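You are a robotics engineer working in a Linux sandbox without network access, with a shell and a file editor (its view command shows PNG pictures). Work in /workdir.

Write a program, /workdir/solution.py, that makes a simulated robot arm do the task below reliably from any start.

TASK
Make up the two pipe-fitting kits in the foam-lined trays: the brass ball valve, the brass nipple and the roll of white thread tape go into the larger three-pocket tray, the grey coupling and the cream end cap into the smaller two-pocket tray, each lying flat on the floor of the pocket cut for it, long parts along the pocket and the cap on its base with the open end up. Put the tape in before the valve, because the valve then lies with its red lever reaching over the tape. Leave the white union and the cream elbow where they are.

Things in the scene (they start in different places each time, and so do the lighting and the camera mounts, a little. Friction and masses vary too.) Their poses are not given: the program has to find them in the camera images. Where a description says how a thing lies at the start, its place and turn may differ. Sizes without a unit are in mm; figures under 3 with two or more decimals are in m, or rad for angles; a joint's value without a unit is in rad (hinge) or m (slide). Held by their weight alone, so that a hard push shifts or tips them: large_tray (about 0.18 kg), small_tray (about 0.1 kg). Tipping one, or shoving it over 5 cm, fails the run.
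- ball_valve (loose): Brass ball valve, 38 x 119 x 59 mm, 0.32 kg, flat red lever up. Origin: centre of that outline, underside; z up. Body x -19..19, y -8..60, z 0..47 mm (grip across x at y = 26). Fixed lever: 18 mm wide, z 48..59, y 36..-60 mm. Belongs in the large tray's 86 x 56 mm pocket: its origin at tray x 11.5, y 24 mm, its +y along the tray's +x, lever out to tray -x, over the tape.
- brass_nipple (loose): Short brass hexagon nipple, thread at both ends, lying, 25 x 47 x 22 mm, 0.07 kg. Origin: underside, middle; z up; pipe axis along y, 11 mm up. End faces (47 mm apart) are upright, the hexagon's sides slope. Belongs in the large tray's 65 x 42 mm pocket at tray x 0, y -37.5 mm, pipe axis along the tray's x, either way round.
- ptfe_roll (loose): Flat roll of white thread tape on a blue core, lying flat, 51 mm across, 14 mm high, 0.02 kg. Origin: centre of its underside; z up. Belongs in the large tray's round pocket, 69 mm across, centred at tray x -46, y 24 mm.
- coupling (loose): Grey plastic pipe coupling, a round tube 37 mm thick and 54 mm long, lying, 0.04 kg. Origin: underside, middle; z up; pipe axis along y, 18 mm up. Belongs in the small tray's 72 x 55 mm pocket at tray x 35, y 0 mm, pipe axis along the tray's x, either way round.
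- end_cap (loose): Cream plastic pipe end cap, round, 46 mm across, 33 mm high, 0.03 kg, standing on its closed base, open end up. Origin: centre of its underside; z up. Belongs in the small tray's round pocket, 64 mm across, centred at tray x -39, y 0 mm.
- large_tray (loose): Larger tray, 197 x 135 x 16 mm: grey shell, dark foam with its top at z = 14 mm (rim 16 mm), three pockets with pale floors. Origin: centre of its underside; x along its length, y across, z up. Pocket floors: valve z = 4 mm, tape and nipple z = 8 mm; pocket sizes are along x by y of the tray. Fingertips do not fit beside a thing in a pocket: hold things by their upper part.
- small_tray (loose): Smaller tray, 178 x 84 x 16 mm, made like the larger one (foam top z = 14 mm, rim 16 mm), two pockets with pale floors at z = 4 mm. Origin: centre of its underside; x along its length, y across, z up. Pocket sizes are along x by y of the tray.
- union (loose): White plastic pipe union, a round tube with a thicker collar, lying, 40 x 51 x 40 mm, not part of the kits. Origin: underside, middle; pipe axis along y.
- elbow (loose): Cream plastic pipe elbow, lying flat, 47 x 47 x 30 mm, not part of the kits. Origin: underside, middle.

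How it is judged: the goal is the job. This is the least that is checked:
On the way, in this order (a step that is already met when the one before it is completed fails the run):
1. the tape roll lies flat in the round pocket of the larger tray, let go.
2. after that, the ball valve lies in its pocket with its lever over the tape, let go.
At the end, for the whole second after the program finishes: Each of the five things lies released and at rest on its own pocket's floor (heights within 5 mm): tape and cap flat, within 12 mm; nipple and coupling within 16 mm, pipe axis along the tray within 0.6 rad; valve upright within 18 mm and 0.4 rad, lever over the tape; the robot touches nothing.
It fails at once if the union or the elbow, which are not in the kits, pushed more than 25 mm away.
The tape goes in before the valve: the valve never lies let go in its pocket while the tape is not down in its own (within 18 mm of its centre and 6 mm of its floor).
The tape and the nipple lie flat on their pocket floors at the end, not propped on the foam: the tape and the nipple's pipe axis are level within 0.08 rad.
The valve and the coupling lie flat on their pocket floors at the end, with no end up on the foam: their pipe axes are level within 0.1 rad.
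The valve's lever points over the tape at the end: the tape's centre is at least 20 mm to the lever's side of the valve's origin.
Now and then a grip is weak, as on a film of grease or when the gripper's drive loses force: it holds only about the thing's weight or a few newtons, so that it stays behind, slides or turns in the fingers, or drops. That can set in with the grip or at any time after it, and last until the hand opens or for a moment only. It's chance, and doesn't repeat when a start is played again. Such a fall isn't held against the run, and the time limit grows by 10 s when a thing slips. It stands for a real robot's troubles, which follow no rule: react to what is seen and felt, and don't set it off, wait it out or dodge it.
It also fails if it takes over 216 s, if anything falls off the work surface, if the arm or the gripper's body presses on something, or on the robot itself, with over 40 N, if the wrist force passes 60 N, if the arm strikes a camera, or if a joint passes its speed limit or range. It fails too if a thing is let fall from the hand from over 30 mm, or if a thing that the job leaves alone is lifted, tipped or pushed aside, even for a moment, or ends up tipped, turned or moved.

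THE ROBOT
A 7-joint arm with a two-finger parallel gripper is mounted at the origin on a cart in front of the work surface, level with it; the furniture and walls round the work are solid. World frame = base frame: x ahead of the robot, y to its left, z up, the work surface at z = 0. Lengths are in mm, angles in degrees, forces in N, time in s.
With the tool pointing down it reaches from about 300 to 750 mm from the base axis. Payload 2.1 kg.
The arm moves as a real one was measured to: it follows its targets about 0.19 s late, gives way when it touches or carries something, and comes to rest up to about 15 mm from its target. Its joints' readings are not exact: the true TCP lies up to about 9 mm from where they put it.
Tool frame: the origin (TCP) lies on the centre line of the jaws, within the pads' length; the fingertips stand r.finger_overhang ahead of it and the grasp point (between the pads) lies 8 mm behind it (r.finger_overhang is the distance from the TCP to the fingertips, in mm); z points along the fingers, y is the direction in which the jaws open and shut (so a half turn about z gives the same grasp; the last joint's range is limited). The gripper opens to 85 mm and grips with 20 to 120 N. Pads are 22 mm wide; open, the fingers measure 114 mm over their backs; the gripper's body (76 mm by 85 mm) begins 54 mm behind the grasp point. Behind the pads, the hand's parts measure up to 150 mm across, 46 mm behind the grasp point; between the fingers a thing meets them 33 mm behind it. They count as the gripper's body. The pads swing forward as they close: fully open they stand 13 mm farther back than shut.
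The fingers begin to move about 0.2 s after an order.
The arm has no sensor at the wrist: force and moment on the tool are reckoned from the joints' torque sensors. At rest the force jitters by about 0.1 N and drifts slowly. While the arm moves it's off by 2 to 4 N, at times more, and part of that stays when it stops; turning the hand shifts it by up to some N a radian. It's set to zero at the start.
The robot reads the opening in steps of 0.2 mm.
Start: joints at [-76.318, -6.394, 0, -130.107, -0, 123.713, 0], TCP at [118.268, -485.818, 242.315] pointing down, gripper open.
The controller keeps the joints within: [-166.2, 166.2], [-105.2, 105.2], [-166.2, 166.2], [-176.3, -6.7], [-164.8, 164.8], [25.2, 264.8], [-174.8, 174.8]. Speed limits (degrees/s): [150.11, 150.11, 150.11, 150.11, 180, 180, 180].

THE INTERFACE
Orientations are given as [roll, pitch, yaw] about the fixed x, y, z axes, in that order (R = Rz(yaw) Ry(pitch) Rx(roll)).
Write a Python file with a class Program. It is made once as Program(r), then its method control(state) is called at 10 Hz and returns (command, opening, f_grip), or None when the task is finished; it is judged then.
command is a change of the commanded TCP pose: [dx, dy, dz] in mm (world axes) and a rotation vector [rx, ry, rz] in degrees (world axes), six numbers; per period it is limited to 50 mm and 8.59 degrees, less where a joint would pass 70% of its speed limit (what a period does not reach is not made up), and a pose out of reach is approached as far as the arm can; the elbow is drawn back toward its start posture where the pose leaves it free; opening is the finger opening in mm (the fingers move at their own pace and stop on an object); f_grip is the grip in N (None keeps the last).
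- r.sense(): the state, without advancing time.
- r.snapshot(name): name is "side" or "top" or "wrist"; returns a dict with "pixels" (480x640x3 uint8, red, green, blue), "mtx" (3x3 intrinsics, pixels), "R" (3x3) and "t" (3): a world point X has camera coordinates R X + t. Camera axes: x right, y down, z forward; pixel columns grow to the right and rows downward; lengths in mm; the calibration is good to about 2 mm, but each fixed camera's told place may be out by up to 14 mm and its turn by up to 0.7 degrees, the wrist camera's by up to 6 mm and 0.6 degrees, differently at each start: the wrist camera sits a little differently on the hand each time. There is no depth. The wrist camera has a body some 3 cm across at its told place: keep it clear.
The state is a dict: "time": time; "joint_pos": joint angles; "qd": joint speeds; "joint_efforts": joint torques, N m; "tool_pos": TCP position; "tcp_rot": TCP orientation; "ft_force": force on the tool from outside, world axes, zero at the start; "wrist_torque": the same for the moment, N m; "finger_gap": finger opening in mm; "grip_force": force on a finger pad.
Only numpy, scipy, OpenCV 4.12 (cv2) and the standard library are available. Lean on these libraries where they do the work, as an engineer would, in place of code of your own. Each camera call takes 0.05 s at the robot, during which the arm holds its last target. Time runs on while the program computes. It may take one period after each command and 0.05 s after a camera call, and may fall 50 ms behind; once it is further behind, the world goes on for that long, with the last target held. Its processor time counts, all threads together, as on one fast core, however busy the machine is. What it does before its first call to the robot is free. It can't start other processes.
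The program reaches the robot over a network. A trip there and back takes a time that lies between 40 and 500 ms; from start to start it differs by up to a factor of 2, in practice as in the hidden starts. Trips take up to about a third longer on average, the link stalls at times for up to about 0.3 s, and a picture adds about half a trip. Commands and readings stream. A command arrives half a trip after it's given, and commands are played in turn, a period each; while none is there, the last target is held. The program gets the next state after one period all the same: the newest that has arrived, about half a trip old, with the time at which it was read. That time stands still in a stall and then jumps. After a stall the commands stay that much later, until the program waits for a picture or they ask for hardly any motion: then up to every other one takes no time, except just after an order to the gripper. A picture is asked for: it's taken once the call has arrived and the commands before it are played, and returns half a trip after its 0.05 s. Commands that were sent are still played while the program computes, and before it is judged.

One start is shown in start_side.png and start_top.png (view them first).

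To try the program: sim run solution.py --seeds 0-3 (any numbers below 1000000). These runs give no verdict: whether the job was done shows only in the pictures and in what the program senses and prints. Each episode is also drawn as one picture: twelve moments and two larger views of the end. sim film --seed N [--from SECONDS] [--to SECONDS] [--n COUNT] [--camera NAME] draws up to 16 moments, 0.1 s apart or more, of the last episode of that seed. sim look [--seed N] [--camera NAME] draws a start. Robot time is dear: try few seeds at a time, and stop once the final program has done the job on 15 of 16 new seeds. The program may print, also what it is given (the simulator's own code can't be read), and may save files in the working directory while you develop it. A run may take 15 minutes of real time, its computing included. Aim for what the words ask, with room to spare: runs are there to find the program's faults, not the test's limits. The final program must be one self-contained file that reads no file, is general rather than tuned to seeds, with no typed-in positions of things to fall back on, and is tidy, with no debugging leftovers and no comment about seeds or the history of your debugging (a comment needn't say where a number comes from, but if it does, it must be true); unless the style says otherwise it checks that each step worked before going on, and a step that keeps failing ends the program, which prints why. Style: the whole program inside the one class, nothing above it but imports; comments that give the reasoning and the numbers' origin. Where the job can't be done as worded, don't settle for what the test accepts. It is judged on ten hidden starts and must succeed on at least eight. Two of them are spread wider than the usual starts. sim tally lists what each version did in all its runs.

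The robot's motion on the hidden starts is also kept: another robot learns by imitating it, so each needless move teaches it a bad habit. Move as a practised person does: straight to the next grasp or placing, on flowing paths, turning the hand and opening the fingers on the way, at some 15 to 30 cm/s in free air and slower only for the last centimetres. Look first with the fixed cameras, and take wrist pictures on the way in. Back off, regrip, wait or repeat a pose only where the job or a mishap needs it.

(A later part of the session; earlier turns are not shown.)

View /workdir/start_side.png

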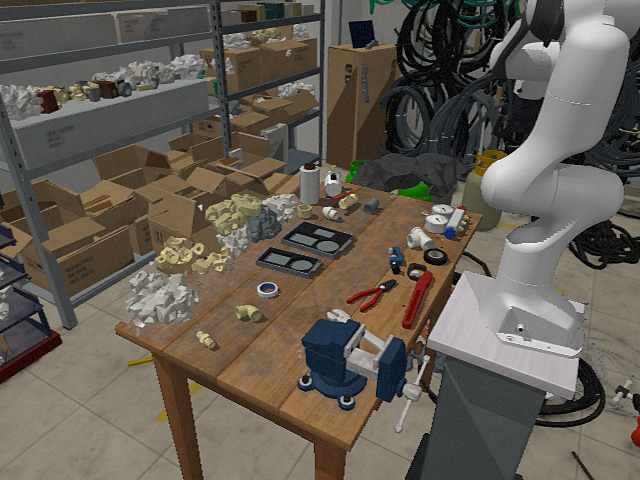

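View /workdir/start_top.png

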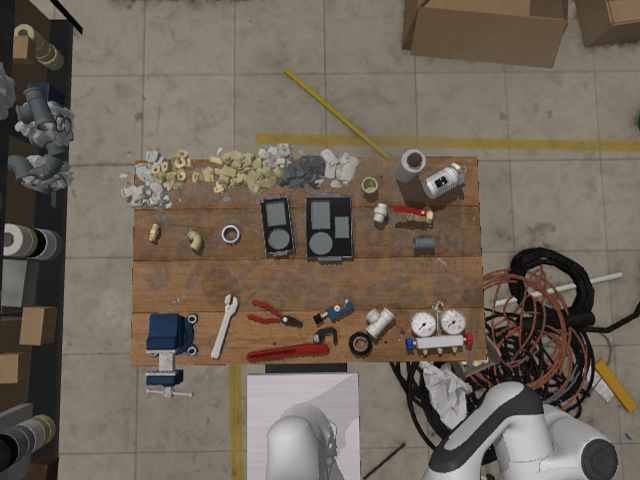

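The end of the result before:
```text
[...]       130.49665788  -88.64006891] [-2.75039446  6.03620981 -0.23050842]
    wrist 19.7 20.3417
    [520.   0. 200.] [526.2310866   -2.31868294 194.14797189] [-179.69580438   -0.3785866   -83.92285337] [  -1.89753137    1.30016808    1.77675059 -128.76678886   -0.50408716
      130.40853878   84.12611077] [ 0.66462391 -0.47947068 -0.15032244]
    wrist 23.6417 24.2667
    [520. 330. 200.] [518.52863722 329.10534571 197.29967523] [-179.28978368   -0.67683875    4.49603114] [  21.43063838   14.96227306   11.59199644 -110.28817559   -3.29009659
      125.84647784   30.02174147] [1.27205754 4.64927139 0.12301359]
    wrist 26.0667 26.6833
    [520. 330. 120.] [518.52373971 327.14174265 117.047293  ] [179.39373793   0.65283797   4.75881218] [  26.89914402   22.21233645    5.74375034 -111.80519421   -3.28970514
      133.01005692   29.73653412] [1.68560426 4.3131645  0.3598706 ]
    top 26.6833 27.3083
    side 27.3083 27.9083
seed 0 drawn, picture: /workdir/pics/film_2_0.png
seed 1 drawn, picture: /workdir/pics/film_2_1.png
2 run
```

```bash
cd /workdir; ls d; python3 -c "
import pickle,cv2,numpy as np
from scipy.spatial.transform import Rotation as Rot
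np.set_printoptions(precision=3,suppress=True,linewidth=200)
for k in (0,1):
  log,sh=pickle.load(open(f'd/probe{k}.pkl','rb'))
  ims=[]
  for n,im,a,b in sh:
    C=-im['R'].T@im['t']
    if n=='wrist':
      Rt=Rot.from_euler('xyz',b['tcp_rot'],degrees=True).as_matrix()
      print(Rt.T@(C-b['tool_pos']),Rot.from_matrix(Rt.T@im['R'].T).as_euler('xyz',degrees=True),im['mtx'][[0,0,1],[0,2,2]],list(im))
      ims.append(im['pixels'][...,::-1])
    else: print(n,C,im['mtx'][[0,0,1],[0,2,2]])
  ims.append(sh[-1][1]['pixels'][...,::-1])
  cv2.imwrite(f'm{k}.png',np.vstack([np.hstack(ims[i:i+3]) for i in (0,3,6)]))
for st,p,rv,op in log[:140]: print(round(st['time'],2),p,st['tool_pos']-p,st['ft_force'],op,st['finger_gap'])
"
```

View /workdir/m0.png

View /workdir/m1.png

```text
probe0.pkl
probe1.pkl
top [ 404.433  -18.511 1335.56 ] [463.886 315.667 238.908]
side [ -1.595 978.611 713.477] [458.701 316.179 241.495]
[ -64.646    8.709 -131.915] [-15.078  -0.03  -90.054] [518.607 321.573 237.749] ['pixels', 'mtx', 'R', 't']
[ -64.7      8.613 -131.903] [-15.135   0.05  -90.02 ] [518.607 321.573 237.749] ['pixels', 'mtx', 'R', 't']
[ -64.68     8.721 -131.965] [-15.113   0.06  -90.039] [518.607 321.573 237.749] ['pixels', 'mtx', 'R', 't']
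[ -64.648    8.767 -131.926] [-15.08   -0.02  -90.048] [518.607 321.573 237.749] ['pixels', 'mtx', 'R', 't']
[ -64.675    8.702 -131.912] [-15.082  -0.03  -90.05 ] [518.607 321.573 237.749] ['pixels', 'mtx', 'R', 't']
[ -64.638    8.705 -131.918] [-15.076  -0.029 -90.054] [518.607 321.573 237.749] ['pixels', 'mtx', 'R', 't']
[ -64.768    8.672 -132.069] [-15.007   0.111 -90.003] [518.607 321.573 237.749] ['pixels', 'mtx', 'R', 't']
[ -64.664    8.667 -132.028] [-15.028   0.062 -90.013] [518.607 321.573 237.749] ['pixels', 'mtx', 'R', 't']
top [ 404.433  -18.511 1335.56 ] [463.886 315.667 238.908]
side [ -1.595 978.611 713.477] [458.701 316.179 241.495]
top [ 414.551  -10.84  1346.396] [463.886 315.667 238.908]
side [-19.4   974.451 689.313] [458.701 316.179 241.495]
[ -64.646    8.707 -131.912] [-15.078  -0.03  -90.054] [518.607 321.573 237.749] ['pixels', 'mtx', 'R', 't']
[ -64.73     8.639 -131.898] [-15.139   0.057 -90.015] [518.607 321.573 237.749] ['pixels', 'mtx', 'R', 't']
[ -64.68     8.723 -131.959] [-15.112   0.06  -90.039] [518.607 321.573 237.749] ['pixels', 'mtx', 'R', 't']
[ -64.652    8.783 -131.924] [-15.079  -0.02  -90.047] [518.607 321.573 237.749] ['pixels', 'mtx', 'R', 't']
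[ -64.679    8.705 -131.909] [-15.082  -0.03  -90.049] [518.607 321.573 237.749] ['pixels', 'mtx', 'R', 't']
[ -64.645    8.707 -131.914] [-15.077  -0.03  -90.055] [518.607 321.573 237.749] ['pixels', 'mtx', 'R', 't']
[ -64.763    8.691 -132.067] [-15.004   0.116 -90.   ] [518.607 321.573 237.749] ['pixels', 'mtx', 'R', 't']
[ -64.658    8.682 -132.028] [-15.025   0.066 -90.009] [518.607 321.573 237.749] ['pixels', 'mtx', 'R', 't']
top [ 414.551  -10.84  1346.396] [463.886 315.667 238.908]
side [-19.4   974.451 689.313] [458.701 316.179 241.495]
0.0 [ 118.322 -485.451  241.175] [-0.127 -0.055  0.015] [0. 0. 0.] 85 85.491
1.93 [ 119.162 -485.09   241.079] [-0.969 -0.422  0.111] [ 0.267 -0.091 -0.106] 85 85.491
2.04 [ 121.291 -484.175  240.837] [-3.096 -1.335  0.353] [ 0.189 -0.071 -0.109] 85 85.491
2.13 [ 125.147 -482.518  240.398] [-6.958 -2.992  0.79 ] [ 0.214 -0.048 -0.148] 85 85.491
2.23 [ 131.036 -479.986  239.727] [-12.84   -5.521   1.459] [ 0.145  0.013 -0.113] 85 85.491
2.34 [ 139.15  -476.499  238.804] [-20.952  -9.009   2.384] [ 0.198  0.004 -0.182] 85 85.491
2.44 [ 149.571 -472.02   237.617] [-31.378 -13.483   3.565] [ 0.133  0.022 -0.173] 85 85.491
2.53 [ 162.287 -466.555  236.17 ] [-44.099 -18.957   5.021] [ 0.109 -0.04  -0.139] 85 85.077
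2.62 [ 177.198 -460.146  234.472] [-58.909 -25.339   6.717] [ 0.088 -0.137 -0.313] 85 85.077
2.73 [ 194.129 -452.869  232.545] [-74.556 -32.142   8.479] [-0.701 -0.445 -0.867] 85 85.077
2.84 [ 212.842 -444.826  230.414] [-89.458 -38.698  10.043] [-1.426 -0.509 -0.564] 85 85.077
2.92 [ 233.046 -436.142  228.114] [-105.524  -45.71    11.717] [-0.887  0.463 -0.465] 85 85.077
3.04 [ 254.405 -426.962  225.683] [-117.252  -50.878   12.73 ] [-0.8    1.077 -0.075] 85 85.077
3.13 [ 276.551 -417.443  223.161] [-130.053  -56.362   13.958] [-1.688 -1.275 -0.649] 85 85.077
3.23 [ 299.097 -407.753  220.595] [-140.241  -60.537   14.973] [-1.485 -0.245 -0.189] 85 85.077
3.34 [ 321.643 -398.063  218.028] [-146.883  -63.241   15.833] [-2.61  -0.204 -0.462] 85 85.077
3.43 [ 343.79  -388.544  215.507] [-153.717  -66.034   16.921] [-3.065 -0.09  -1.057] 85 85.077
3.54 [ 365.148 -379.364  213.075] [-155.27   -66.069   17.823] [-2.792  0.023 -0.89 ] 85 85.077
3.63 [ 385.352 -370.68   210.775] [-157.457  -66.216   18.907] [-2.488 -0.613 -0.788] 85 85.077
3.73 [ 404.065 -362.637  208.645] [-155.481  -64.343   19.199] [-2.891  0.487 -1.031] 85 85.077
3.84 [ 420.997 -355.36   206.717] [-149.633  -59.736   17.803] [-4.242 -0.357 -0.283] 85 85.077
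3.93 [ 435.907 -348.951  205.02 ] [-145.127  -55.62    16.263] [-4.905  0.391 -0.446] 85 85.077
4.04 [ 448.623 -343.486  203.572] [-135.671  -49.705   14.577] [-4.361 -0.177 -0.59 ] 85 85.077
4.12 [ 459.044 -339.007  202.386] [-129.426  -46.355   13.908] [-3.825 -1.597 -0.375] 85 85.077
4.24 [ 467.158 -335.519  201.462] [-113.7    -39.115   12.53 ] [-4.41  -1.692  0.111] 85 85.077
4.34 [ 473.048 -332.988  200.791] [-99.194 -32.357  11.157] [-5.731 -1.357 -1.344] 85 85.077
4.44 [ 476.903 -331.331  200.353] [-83.597 -25.031   9.481] [-4.423 -2.13  -0.492] 85 85.077
4.53 [ 479.032 -330.416  200.11 ] [-69.53  -18.823   7.785] [-4.885 -1.259 -0.213] 85 85.077
4.62 [ 479.873 -330.055  200.015] [-57.169 -13.724   6.166] [-6.331 -1.353 -0.337] 85 85.077
4.73 [ 480. -330.  200.] [-41.264  -7.578   3.921] [-5.314 -1.705 -0.632] 85 85.077
4.84 [ 480. -330.  200.] [-28.963  -3.17    2.093] [-5.36  -1.964 -0.129] 85 85.077
4.94 [ 480. -330.  200.] [-19.745   0.014   0.693] [-6.222 -1.298 -1.162] 85 85.077
5.04 [ 480. -330.  200.] [-12.518   2.522  -0.383] [-4.84  -2.296  0.276] 85 85.077
5.12 [ 480. -330.  200.] [-7.976  4.143 -1.031] [-5.79  -2.507 -0.686] 85 85.077
5.23 [ 480. -330.  200.] [-4.036  5.492 -1.548] [-5.734 -2.43   0.156] 85 85.077
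5.33 [ 480. -330.  200.] [-2.354  5.67  -1.759] [-5.82  -1.91  -1.152] 85 85.077
5.43 [ 480. -330.  200.] [-1.972  5.164 -1.793] [-5.742 -2.477 -0.536] 85 85.077
5.53 [ 480. -330.  200.] [-2.131  4.516 -1.732] [-5.534 -2.483 -0.715] 85 85.077
5.64 [ 480.107 -329.652  199.813] [-2.44   3.63  -1.534] [-5.824 -2.065 -0.79 ] 85 85.077
6.45 [ 480.769 -327.502  198.655] [-3.447  0.517 -0.683] [-4.962 -1.71  -0.996] 85 85.077
6.56 [ 482.317 -322.47   195.946] [-5.011 -4.553  2.037] [-5.026 -1.797 -1.028] 85 85.077
6.65 [ 484.875 -314.157  191.469] [ -7.594 -12.91    6.51 ] [-5.021 -1.694 -0.997] 85 85.077
6.73 [ 488.395 -302.716  185.309] [-11.13  -24.376  12.673] [-4.939 -1.592 -0.946] 85 85.077
6.84 [ 492.698 -288.733  177.779] [-15.436 -38.364  20.2  ] [-5.097 -1.514 -1.022] 85 85.077
6.96 [ 497.507 -273.101  169.362] [-20.274 -54.024  28.596] [-5.194 -1.608 -0.834] 85 85.077
7.03 [ 502.493 -256.899  160.638] [-25.2   -70.124  37.282] [-5.18  -1.996 -1.199] 85 85.077
7.14 [ 507.302 -241.267  152.221] [-29.339 -84.68   45.457] [-5.861 -1.596 -0.169] 85 85.077
7.25 [ 511.605 -227.284  144.691] [-31.7   -95.266  51.807] [-5.163 -3.185 -1.351] 85 85.077
7.34 [ 515.125 -215.843  138.531] [ -32.915 -100.847   55.408] [-5.82  -3.934 -0.166] 85 85.077
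7.46 [ 517.683 -207.53   134.054] [-31.363 -97.521  53.892] [-5.247 -3.449 -0.248] 85 85.077
7.55 [ 519.231 -202.498  131.345] [-28.7   -90.486  49.916] [-5.49  -2.224 -0.013] 85 85.077
7.65 [ 519.893 -200.348  130.187] [-24.381 -77.273  42.499] [-5.099 -3.265  0.103] 85 85.077
7.75 [ 520. -200.  130.] [-19.413 -61.053  33.645] [-4.959 -2.984 -0.187] 85 85.077
7.86 [ 520. -200.  130.] [-14.128 -43.085  24.195] [-4.363 -2.856  0.488] 85 85.077
7.95 [ 520. -200.  130.] [-10.197 -29.173  17.014] [-6.309 -2.438  0.107] 85 85.077
8.06 [ 520. -200.  130.] [ -6.49  -15.612   9.972] [-4.611 -2.057 -0.385] 85 85.077
8.16 [ 520. -200.  130.] [-4.02  -6.469  5.174] [-5.018 -2.458 -0.726] 85 85.077
8.26 [ 520. -200.  130.] [-2.389 -0.607  2.148] [-5.781 -2.686 -0.131] 85 85.077
8.34 [ 520. -200.  130.] [-1.604  1.98   0.902] [-5.935 -3.079  0.865] 85 85.077
8.45 [ 520. -200.  130.] [-1.207  2.978  0.563] [-6.029 -2.808  0.647] 85 85.077
8.56 [ 520. -200.  130.] [-1.298  2.375  0.539] [-5.878 -2.332  0.428] 85 85.077
8.65 [ 520.    -199.465  130.187] [-1.543  1.1    0.286] [-5.862 -2.716  0.166] 60 85.077
9.43 [ 520.    -196.157  131.345] [-1.843 -3.165 -1.316] [-5.838 -2.535  0.289] 60 85.077
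9.55 [ 520.    -188.416  134.054] [ -1.858 -10.937  -4.035] [-5.752 -2.555  0.23 ] 60 85.077
9.64 [ 520.    -175.626  138.531] [ -1.868 -23.771  -8.504] [-5.759 -2.693  0.291] 60 85.077
9.75 [ 520.    -158.025  144.691] [ -1.884 -41.399 -14.669] [-5.854 -2.854  0.273] 60 85.077
9.83 [ 520.    -136.512  152.221] [ -1.875 -62.903 -22.192] [-5.813 -2.853  0.277] 60 85.077
9.95 [ 520.    -112.463  160.638] [ -1.882 -86.935 -30.636] [-5.842 -3.043  0.467] 60 85.077
10.05 [520.    -87.537 169.362] [  -1.66  -111.261  -39.386] [-6.366 -2.673  0.21 ] 60 73.89899999999999
10.14 [520.    -63.488 177.779] [  -0.784 -132.998  -47.82 ] [-5.121 -2.593  0.101] 60 61.272
10.23 [520.    -41.975 185.309] [   1.082 -149.273  -55.25 ] [-5.374 -4.101 -0.735] 60 60.03
10.33 [520.    -24.374 191.469] [   3.708 -156.872  -60.12 ] [-5.275 -3.48  -0.623] 60 60.03
10.44 [520.    -11.584 195.946] [   6.921 -153.081  -60.401] [-5.686 -2.975 -1.291] 60 60.03
10.55 [520.     -3.843 198.655] [  10.47  -138.065  -55.817] [-5.46  -3.134 -0.278] 60 60.03
10.64 [520.     -0.535 199.813] [  12.157 -118.498  -49.069] [-4.455 -4.227 -0.838] 60 60.03
10.72 [520.   0. 200.] [ 12.645 -99.185 -42.02 ] [-5.724 -3.249  0.945] 60 60.03
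10.84 [520.   0. 200.] [ 12.274 -67.061 -29.706] [-5.355 -1.894 -0.014] 60 60.03
10.94 [520.   0. 200.] [ 11.324 -44.564 -20.836] [-5.346 -2.163 -1.172] 60 60.03
11.02 [520.   0. 200.] [ 10.471 -30.556 -15.285] [-5.329 -2.522 -0.468] 60 60.03
11.14 [520.   0. 200.] [  9.218 -13.695  -8.629] [-6.181 -2.182  0.067] 60 60.03
11.24 [520.   0. 200.] [ 8.56  -6.126 -5.711] [-6.138 -2.753 -1.02 ] 60 60.03
11.35 [520.   0. 200.] [ 8.216 -2.515 -4.636] [-6.51  -2.193 -1.132] 60 60.03
11.45 [520.   0. 200.] [ 8.01  -1.836 -4.772] [-5.857 -2.559 -1.187] 60 60.03
11.54 [520.   0. 200.] [ 7.763 -2.315 -5.017] [-5.54  -2.261 -0.854] 60 60.03
11.65 [520.   0. 200.] [ 7.614 -3.081 -5.168] [-5.649 -2.109 -0.458] 40 60.03
12.41 [520.   0. 200.] [ 7.576 -3.129 -5.264] [-5.145 -2.114 -0.718] 40 60.03
12.53 [520.   0. 200.] [ 7.575 -3.15  -5.262] [-4.96  -2.119 -0.714] 40 60.03
12.62 [520.   0. 200.] [ 7.575 -3.184 -5.263] [-4.907 -2.069 -0.696] 40 60.03
12.7 [520.   0. 200.] [ 7.574 -3.196 -5.265] [-4.872 -2.02  -0.674] 40 60.03
12.82 [520.   0. 200.] [ 7.578 -3.198 -5.256] [-4.869 -1.985 -0.67 ] 40 60.03
12.92 [520.   0. 200.] [ 7.578 -3.219 -5.258] [-4.911 -2.128 -0.657] 40 60.03
13.02 [520.   0. 200.] [ 7.575 -3.16  -5.273] [-4.665 -2.252 -0.729] 40 51.75
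13.11 [520.   0. 200.] [ 7.574 -2.748 -5.277] [-4.812 -2.103 -0.521] 40 40.364999999999995
13.21 [520.   0. 200.] [ 7.57  -2.045 -5.291] [-5.134 -2.936 -0.57 ] 40 39.951
13.32 [520.   0. 200.] [ 7.569 -1.614 -5.297] [-6.727 -3.576 -0.081] 40 39.951
13.43 [520.   0. 200.] [ 7.567 -1.636 -5.307] [-6.496 -2.149 -0.606] 40 39.951
13.53 [520.   0. 200.] [ 7.563 -1.856 -5.318] [-6.097 -2.426 -0.006] 40 39.951
13.62 [520.   0. 200.] [ 7.561 -2.076 -5.32 ] [-5.668 -4.5   -1.126] 40 39.951
13.71 [520.   0. 200.] [ 7.56  -2.24  -5.324] [-5.217 -4.611 -0.975] 40 39.951
13.82 [520.   0. 200.] [ 7.556 -2.367 -5.333] [-6.055 -4.766 -0.986] 40 39.951
13.92 [520.   0. 200.] [ 7.548 -2.454 -5.341] [-6.164 -6.472 -0.845] 40 39.951
14.03 [520.   0. 200.] [ 7.481 -2.541 -5.364] [-5.226 -5.88  -1.146] 40 39.951
14.12 [520.   0. 200.] [ 7.372 -2.564 -5.406] [-4.697 -6.031 -0.594] 40 39.951
14.22 [520.   0. 200.] [ 7.253 -2.565 -5.451] [-5.069 -7.051 -0.486] 40 39.951
14.32 [520.   0. 200.] [ 7.123 -2.556 -5.504] [-4.271 -7.596 -0.115] 40 39.951
14.43 [520.   0. 200.] [ 6.989 -2.542 -5.551] [-4.053 -8.423 -0.407] 40 39.951
14.53 [520.   0. 200.] [ 6.885 -2.513 -5.586] [-3.686 -7.963  0.019] 40 39.951
14.62 [520.   0. 200.] [ 6.802 -2.499 -5.616] [-3.26  -8.605 -0.923] 40 39.951
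14.72 [520.   0. 200.] [ 6.73  -2.451 -5.651] [-3.45  -8.031 -0.951] 40 39.951
14.82 [520.   0. 200.] [ 6.695 -2.409 -5.663] [-2.891 -8.249 -0.63 ] 40 39.951
14.92 [520.   0. 200.] [ 6.675 -2.335 -5.671] [-2.508 -8.673 -0.664] 40 39.951
15.0 [520.   0. 200.] [ 6.669 -2.289 -5.674] [-2.889 -8.3   -0.684] 40 39.951
15.12 [520.   0. 200.] [ 6.66  -2.232 -5.682] [-3.137 -8.396 -0.291] 0 39.951
15.93 [520.   0. 200.] [ 6.658 -2.232 -5.69 ] [-3.066 -8.553 -0.371] 0 39.951
16.0 [520.   0. 200.] [ 6.657 -2.234 -5.69 ] [-3.081 -8.567 -0.382] 0 39.951
16.11 [520.   0. 200.] [ 6.657 -2.244 -5.692] [-3.144 -8.586 -0.45 ] 0 39.951
16.22 [520.   0. 200.] [ 6.654 -2.259 -5.696] [-3.166 -8.535 -0.354] 0 39.951
16.32 [520.   0. 200.] [ 6.659 -2.257 -5.688] [-3.23  -8.524 -0.37 ] 0 39.951
16.4 [520.   0. 200.] [ 6.661 -2.262 -5.686] [-3.251 -8.591 -0.437] 0 39.951
16.52 [520.   0. 200.] [ 6.654 -2.343 -5.693] [-2.956 -8.498 -0.637] 0 31.671
16.62 [520.   0. 200.] [ 6.647 -2.462 -5.697] [-3.142 -8.211 -0.603] 0 16.767
16.73 [520.   0. 200.] [ 6.644 -2.682 -5.698] [-3.257 -7.961 -0.917] 0 1.656
16.82 [520.   0. 200.] [ 6.643 -3.049 -5.696] [-3.038 -8.175 -1.312] 0 0.0
16.93 [520.   0. 200.] [ 6.64  -3.342 -5.699] [-2.729 -8.944 -0.923] 0 0.0
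17.0 [520.   0. 200.] [ 6.628 -3.373 -5.714] [-2.954 -8.903 -0.425] 0 0.0
17.12 [520.   0. 200.] [ 6.638 -3.228 -5.701] [-3.833 -7.901  0.194] 0 0.0
17.23 [520.   0. 200.] [ 6.636 -3.092 -5.709] [-3.953 -8.138 -0.26 ] 0 0.0
17.32 [520.   0. 200.] [ 6.637 -3.02  -5.709] [-4.092 -8.01  -0.693] 0 0.0
17.42 [520.   0. 200.] [ 6.637 -2.984 -5.709] [-4.604 -7.663 -0.8  ] 0 0.0
17.52 [520.   0. 200.] [ 6.634 -2.97  -5.713] [-5.365 -6.81  -1.428] 0 0.0
17.63 [520.   0. 200.] [ 6.635 -2.921 -5.71 ] [-5.465 -6.115 -1.452] 0 0.0
17.73 [520.   0. 200.] [ 6.636 -2.863 -5.713] [-6.055 -5.353 -0.456] 0 0.0
17.82 [520.   0. 200.] [ 6.64  -2.789 -5.709] [-5.918 -4.58  -0.113] 0 0.0
17.93 [520.   0. 200.] [ 6.639 -2.692 -5.709] [-5.167 -5.01   0.071] 0 0.0
18.02 [520.   0. 200.] [ 6.638 -2.608 -5.709] [-4.71  -3.943 -0.114] 0 0.0
18.12 [520.   0. 200.] [ 6.639 -2.525 -5.712] [-5.196 -2.782 -0.841] 0 0.0
18.23 [520.   0. 200.] [ 6.635 -2.47  -5.717] [-5.846 -3.486 -0.58 ] 0 0.0
18.32 [520.   0. 200.] [ 6.644 -2.422 -5.705] [-5.278 -3.499 -0.616] 0 0.0
18.42 [520.   0. 200.] [ 6.638 -2.374 -5.719] [-5.309 -1.986  0.046] 0 0.0
18.52 [520.   0. 200.] [ 6.638 -2.312 -5.711] [-4.095 -1.192  0.527] 0 0.0
```

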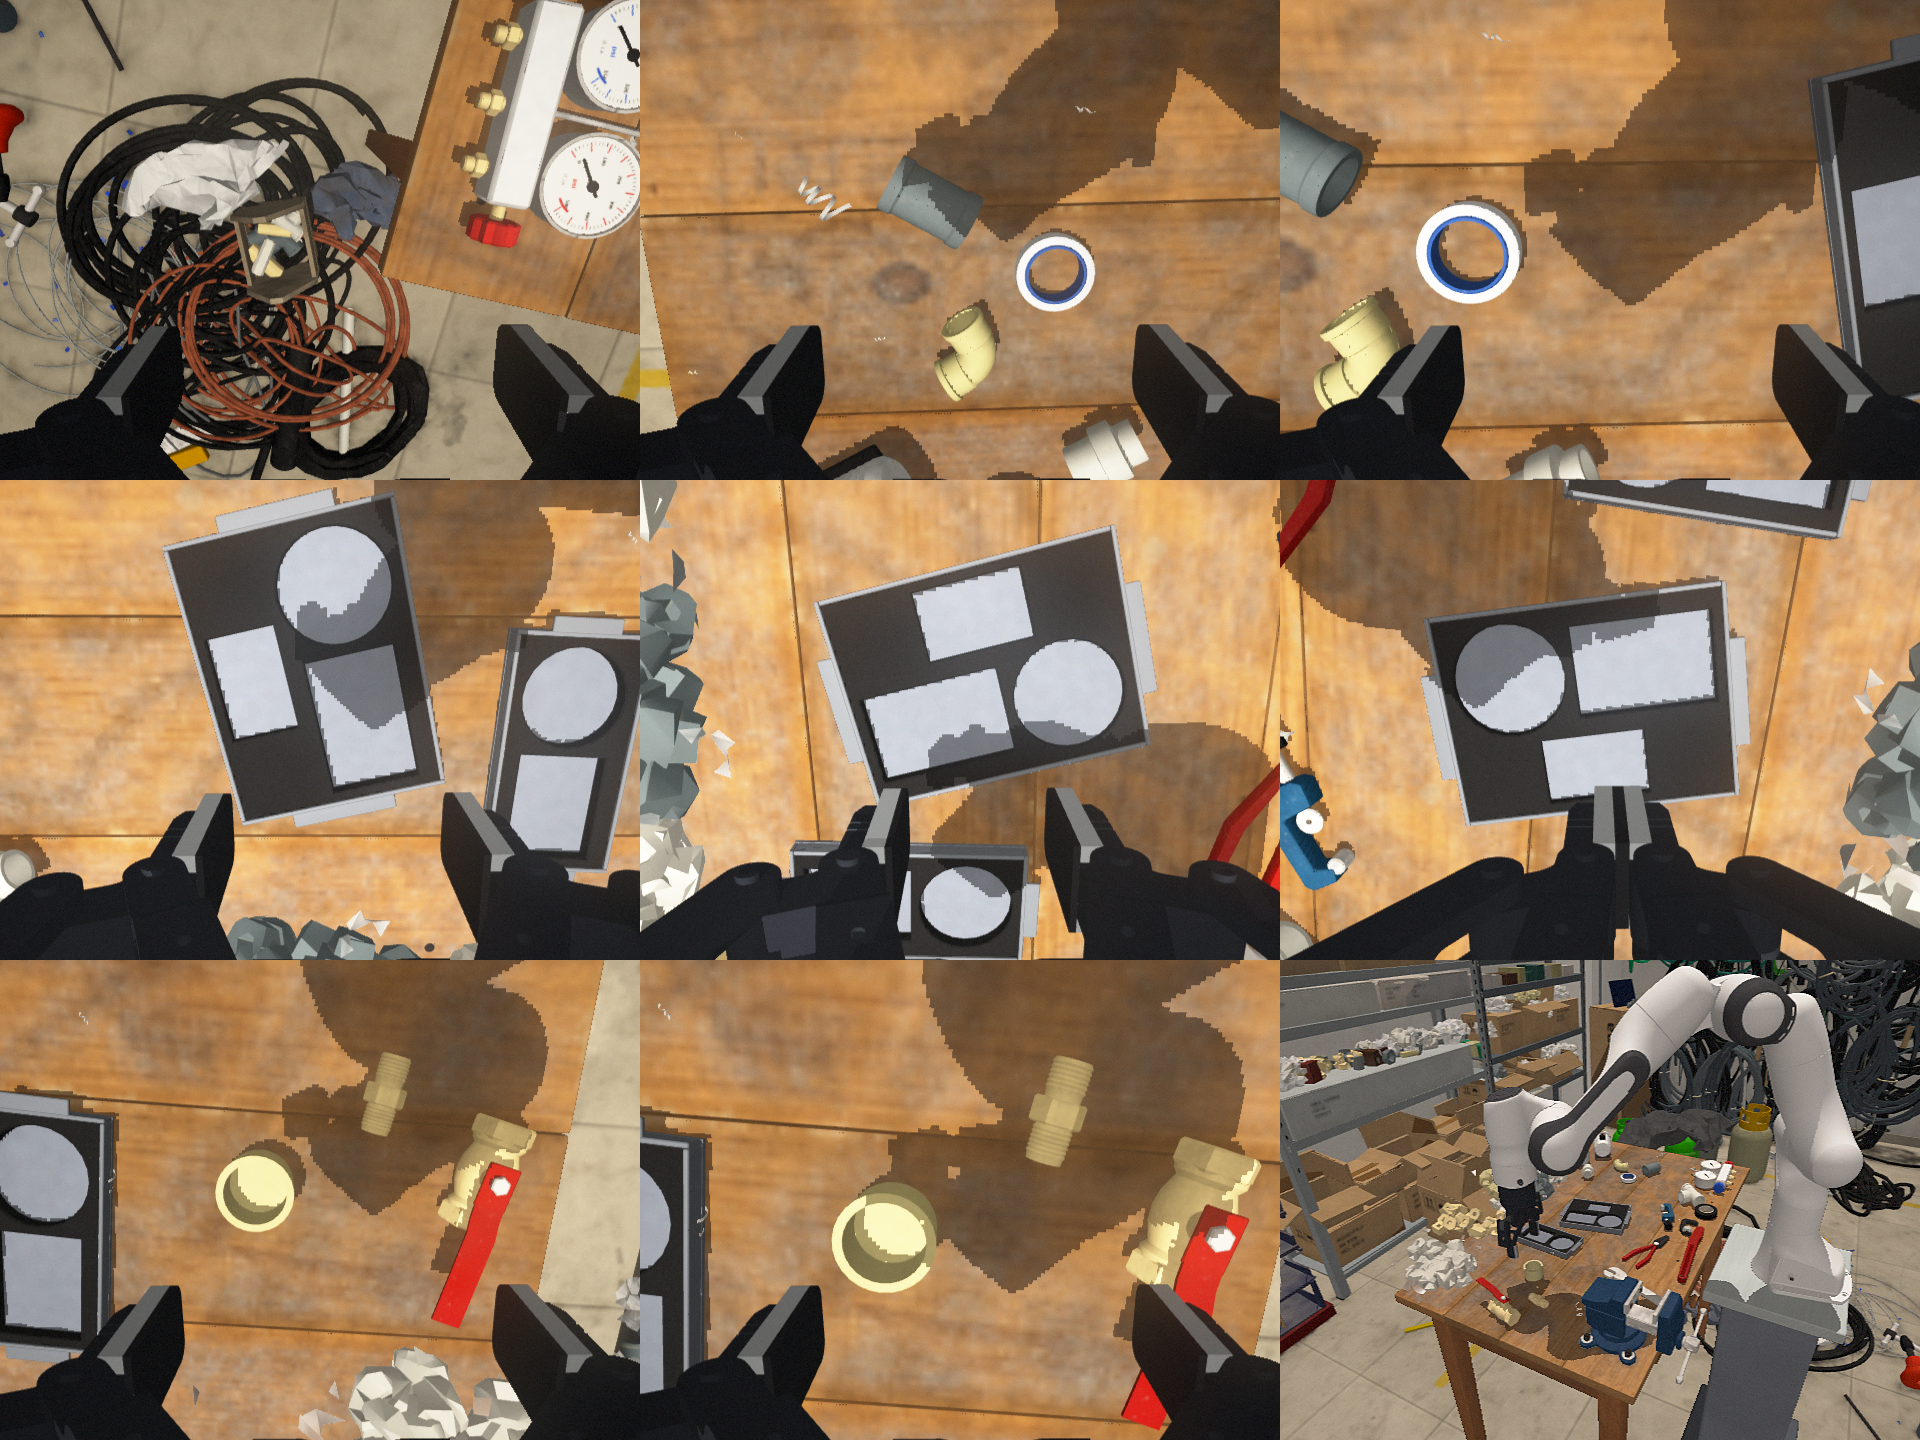

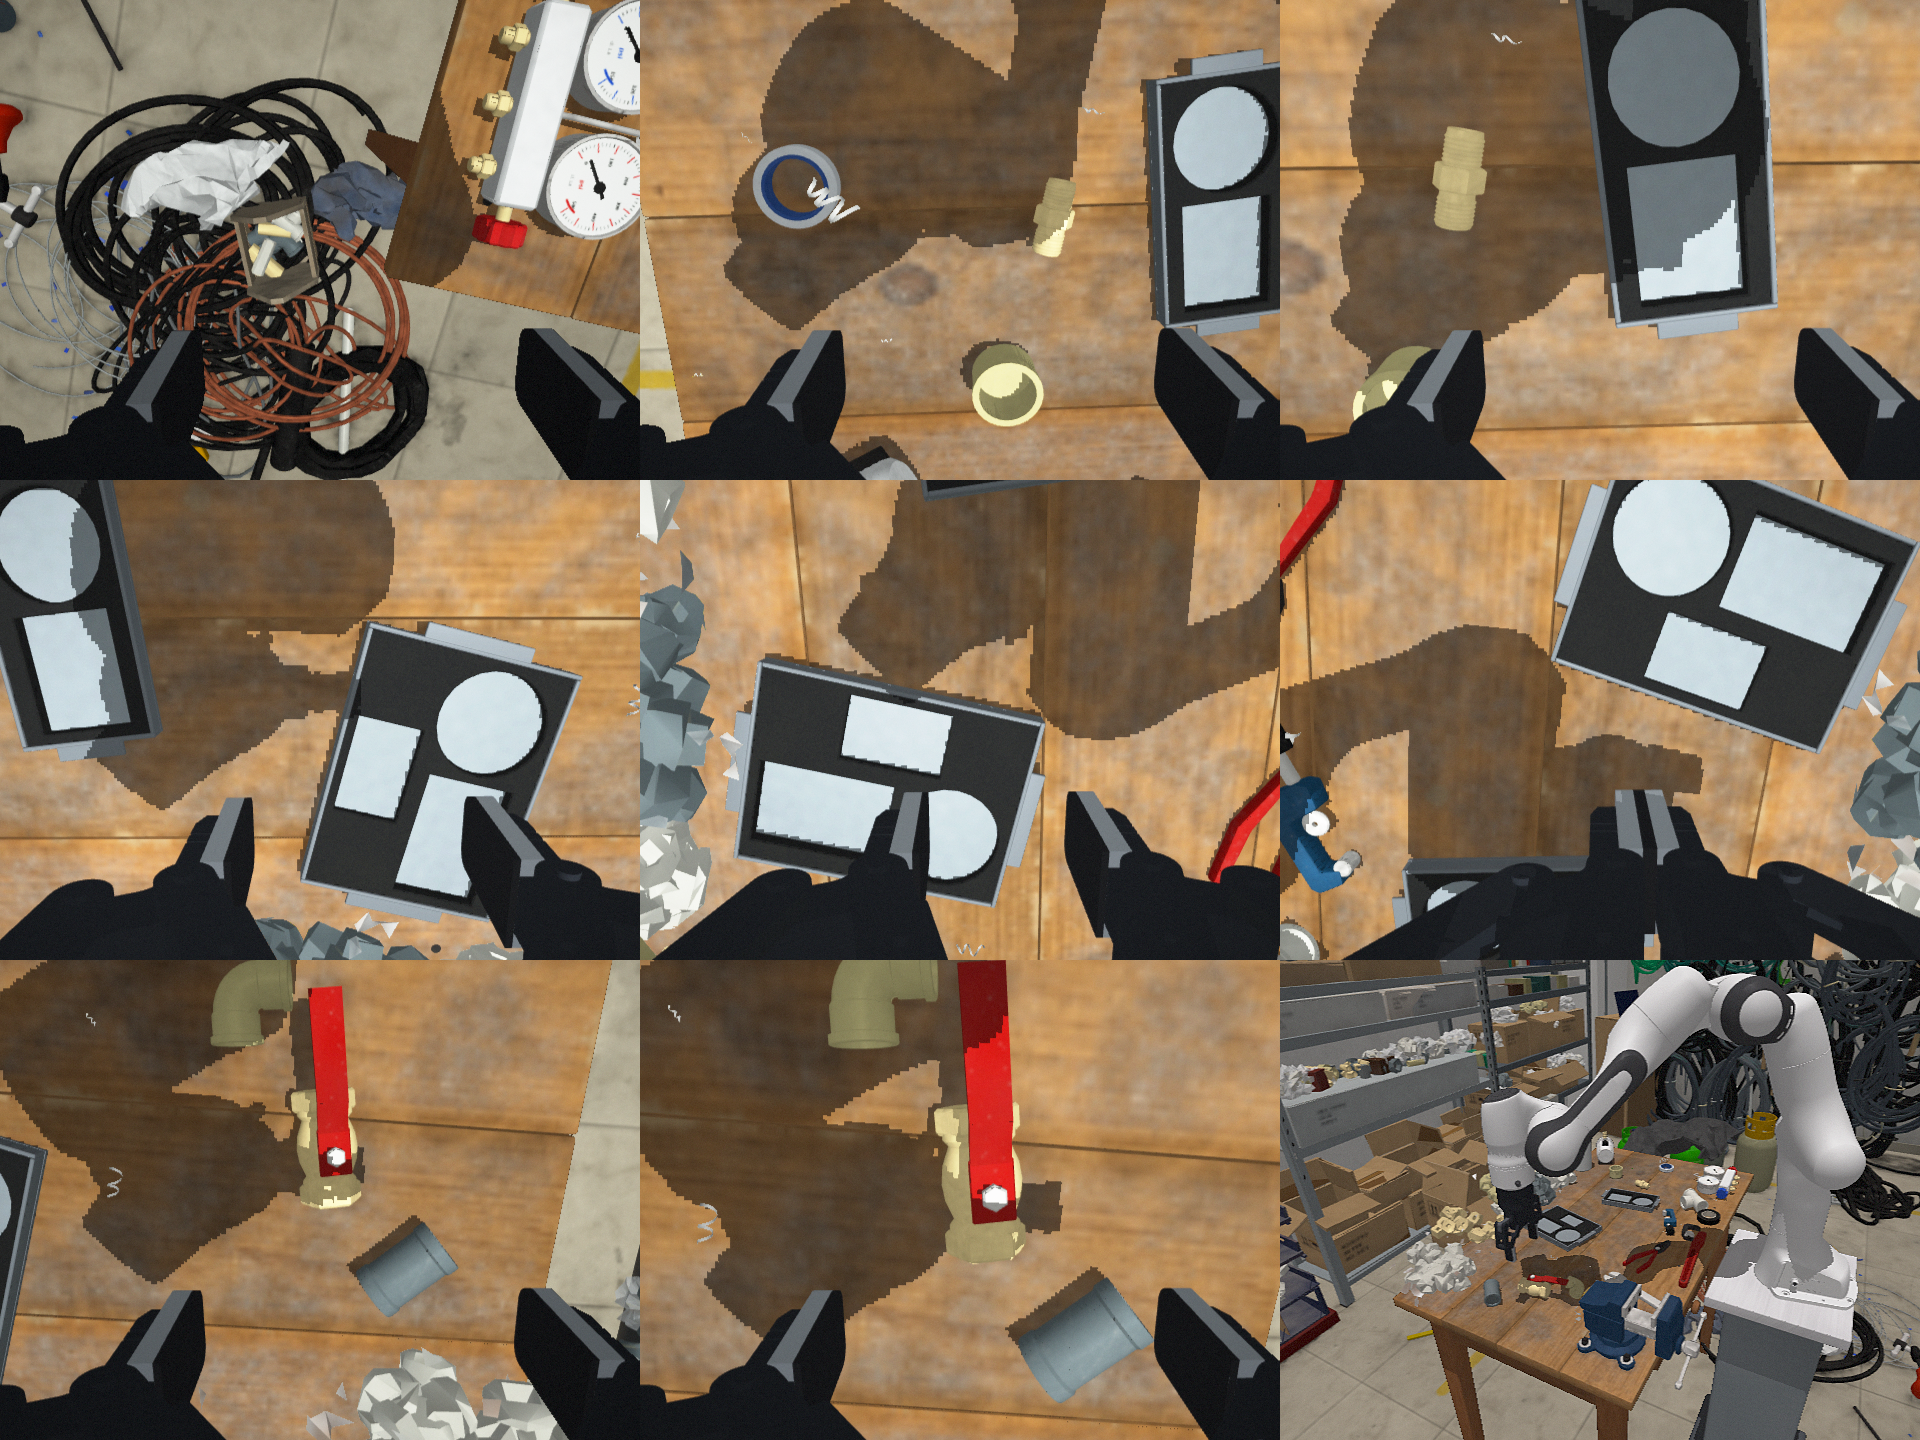

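```bash
cd /workdir; mkdir -p L; time (for s in $(seq 0 59); do f=$(sim look --seed $s --camera top | awk '{print $2}'); mv $f L/top$s.png; done; for s in $(seq 0 29); do f=$(sim look --seed $s --camera wrist | awk '{print $2}'); mv $f L/wr$s.png; done); ls L | wc -l
```

```bash
cd /workdir; cat > kin.py <<'E'
import numpy as np
from scipy.spatial.transform import Rotation as Rot
DH=[(0,333,0),(0,0,-90),(0,316,90),(82.5,0,90),(-82.5,384,-90),(0,0,90),(88,0,90)]
def fk(q,tool=0):
    T=np.eye(4);ax=[];og=[]
    for (a,d,al),t in zip(DH,np.radians(q)):
        ca,sa=np.cos(np.radians(al)),np.sin(np.radians(al));c,s=np.cos(t),np.sin(t)
        T=T@np.array([[c,-s,0,a],[s*ca,c*ca,-sa,-d*sa],[s*sa,c*sa,ca,d*ca],[0,0,0,1]])
        ax.append(T[:3,2]);og.append(T[:3,3])
    p=T[:3,3]+T[:3,2]*tool
    ax=np.array(ax);J=np.vstack([np.cross(ax,p-np.array(og)).T*np.pi/180,ax.T])
    return p,T[:3,:3],J
E
python3 -c "
from kin import *
import pickle,cv2
np.set_printoptions(precision=2,suppress=True,linewidth=200)
log,sh=pickle.load(open('d/probe1.pkl','rb'))
for st,p,rv,op in log[::60]:
  P,R,J=fk(st['joint_pos']);print(R.T@(st['tool_pos']-P),Rot.from_matrix(R.T@Rot.from_euler('xyz',st['tcp_rot'],degrees=True).as_matrix()).as_rotvec(degrees=True))
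P,R,J=fk([-76.318, -6.394, 0, -130.107, -0, 123.713, 0]);print(P-[118.268, -485.818, 242.315])
a=sh[0][1]['pixels'][...,::-1].astype(int);b=cv2.imread('L/top0.png').astype(int);print(np.abs(a-b).mean(),a.mean((0,1)),b.mean((0,1)))
cv2.imwrite('m.png',cv2.resize(np.vstack([a[130:380,110:510],b[130:380,110:510]]).astype('u1'),None,fx=3,fy=3,interpolation=cv2.INTER_NEAREST))
"
```

View /workdir/m.png

```text
90

real	7m3.888s
user	0m4.018s
sys	0m1.157s
```

```text
[ -0.   -0.  269.4] [0. 0. 0.]
[  0.   -0.  269.4] [0. 0. 0.]
[  0.   -0.  269.4] [0. 0. 0.]
[ -0.   -0.  269.4] [ 0. -0.  0.]
[  0.   -0.  269.4]
0.50689453125 [ 97.55 112.37 124.48] [ 97.55 112.36 124.48]
```

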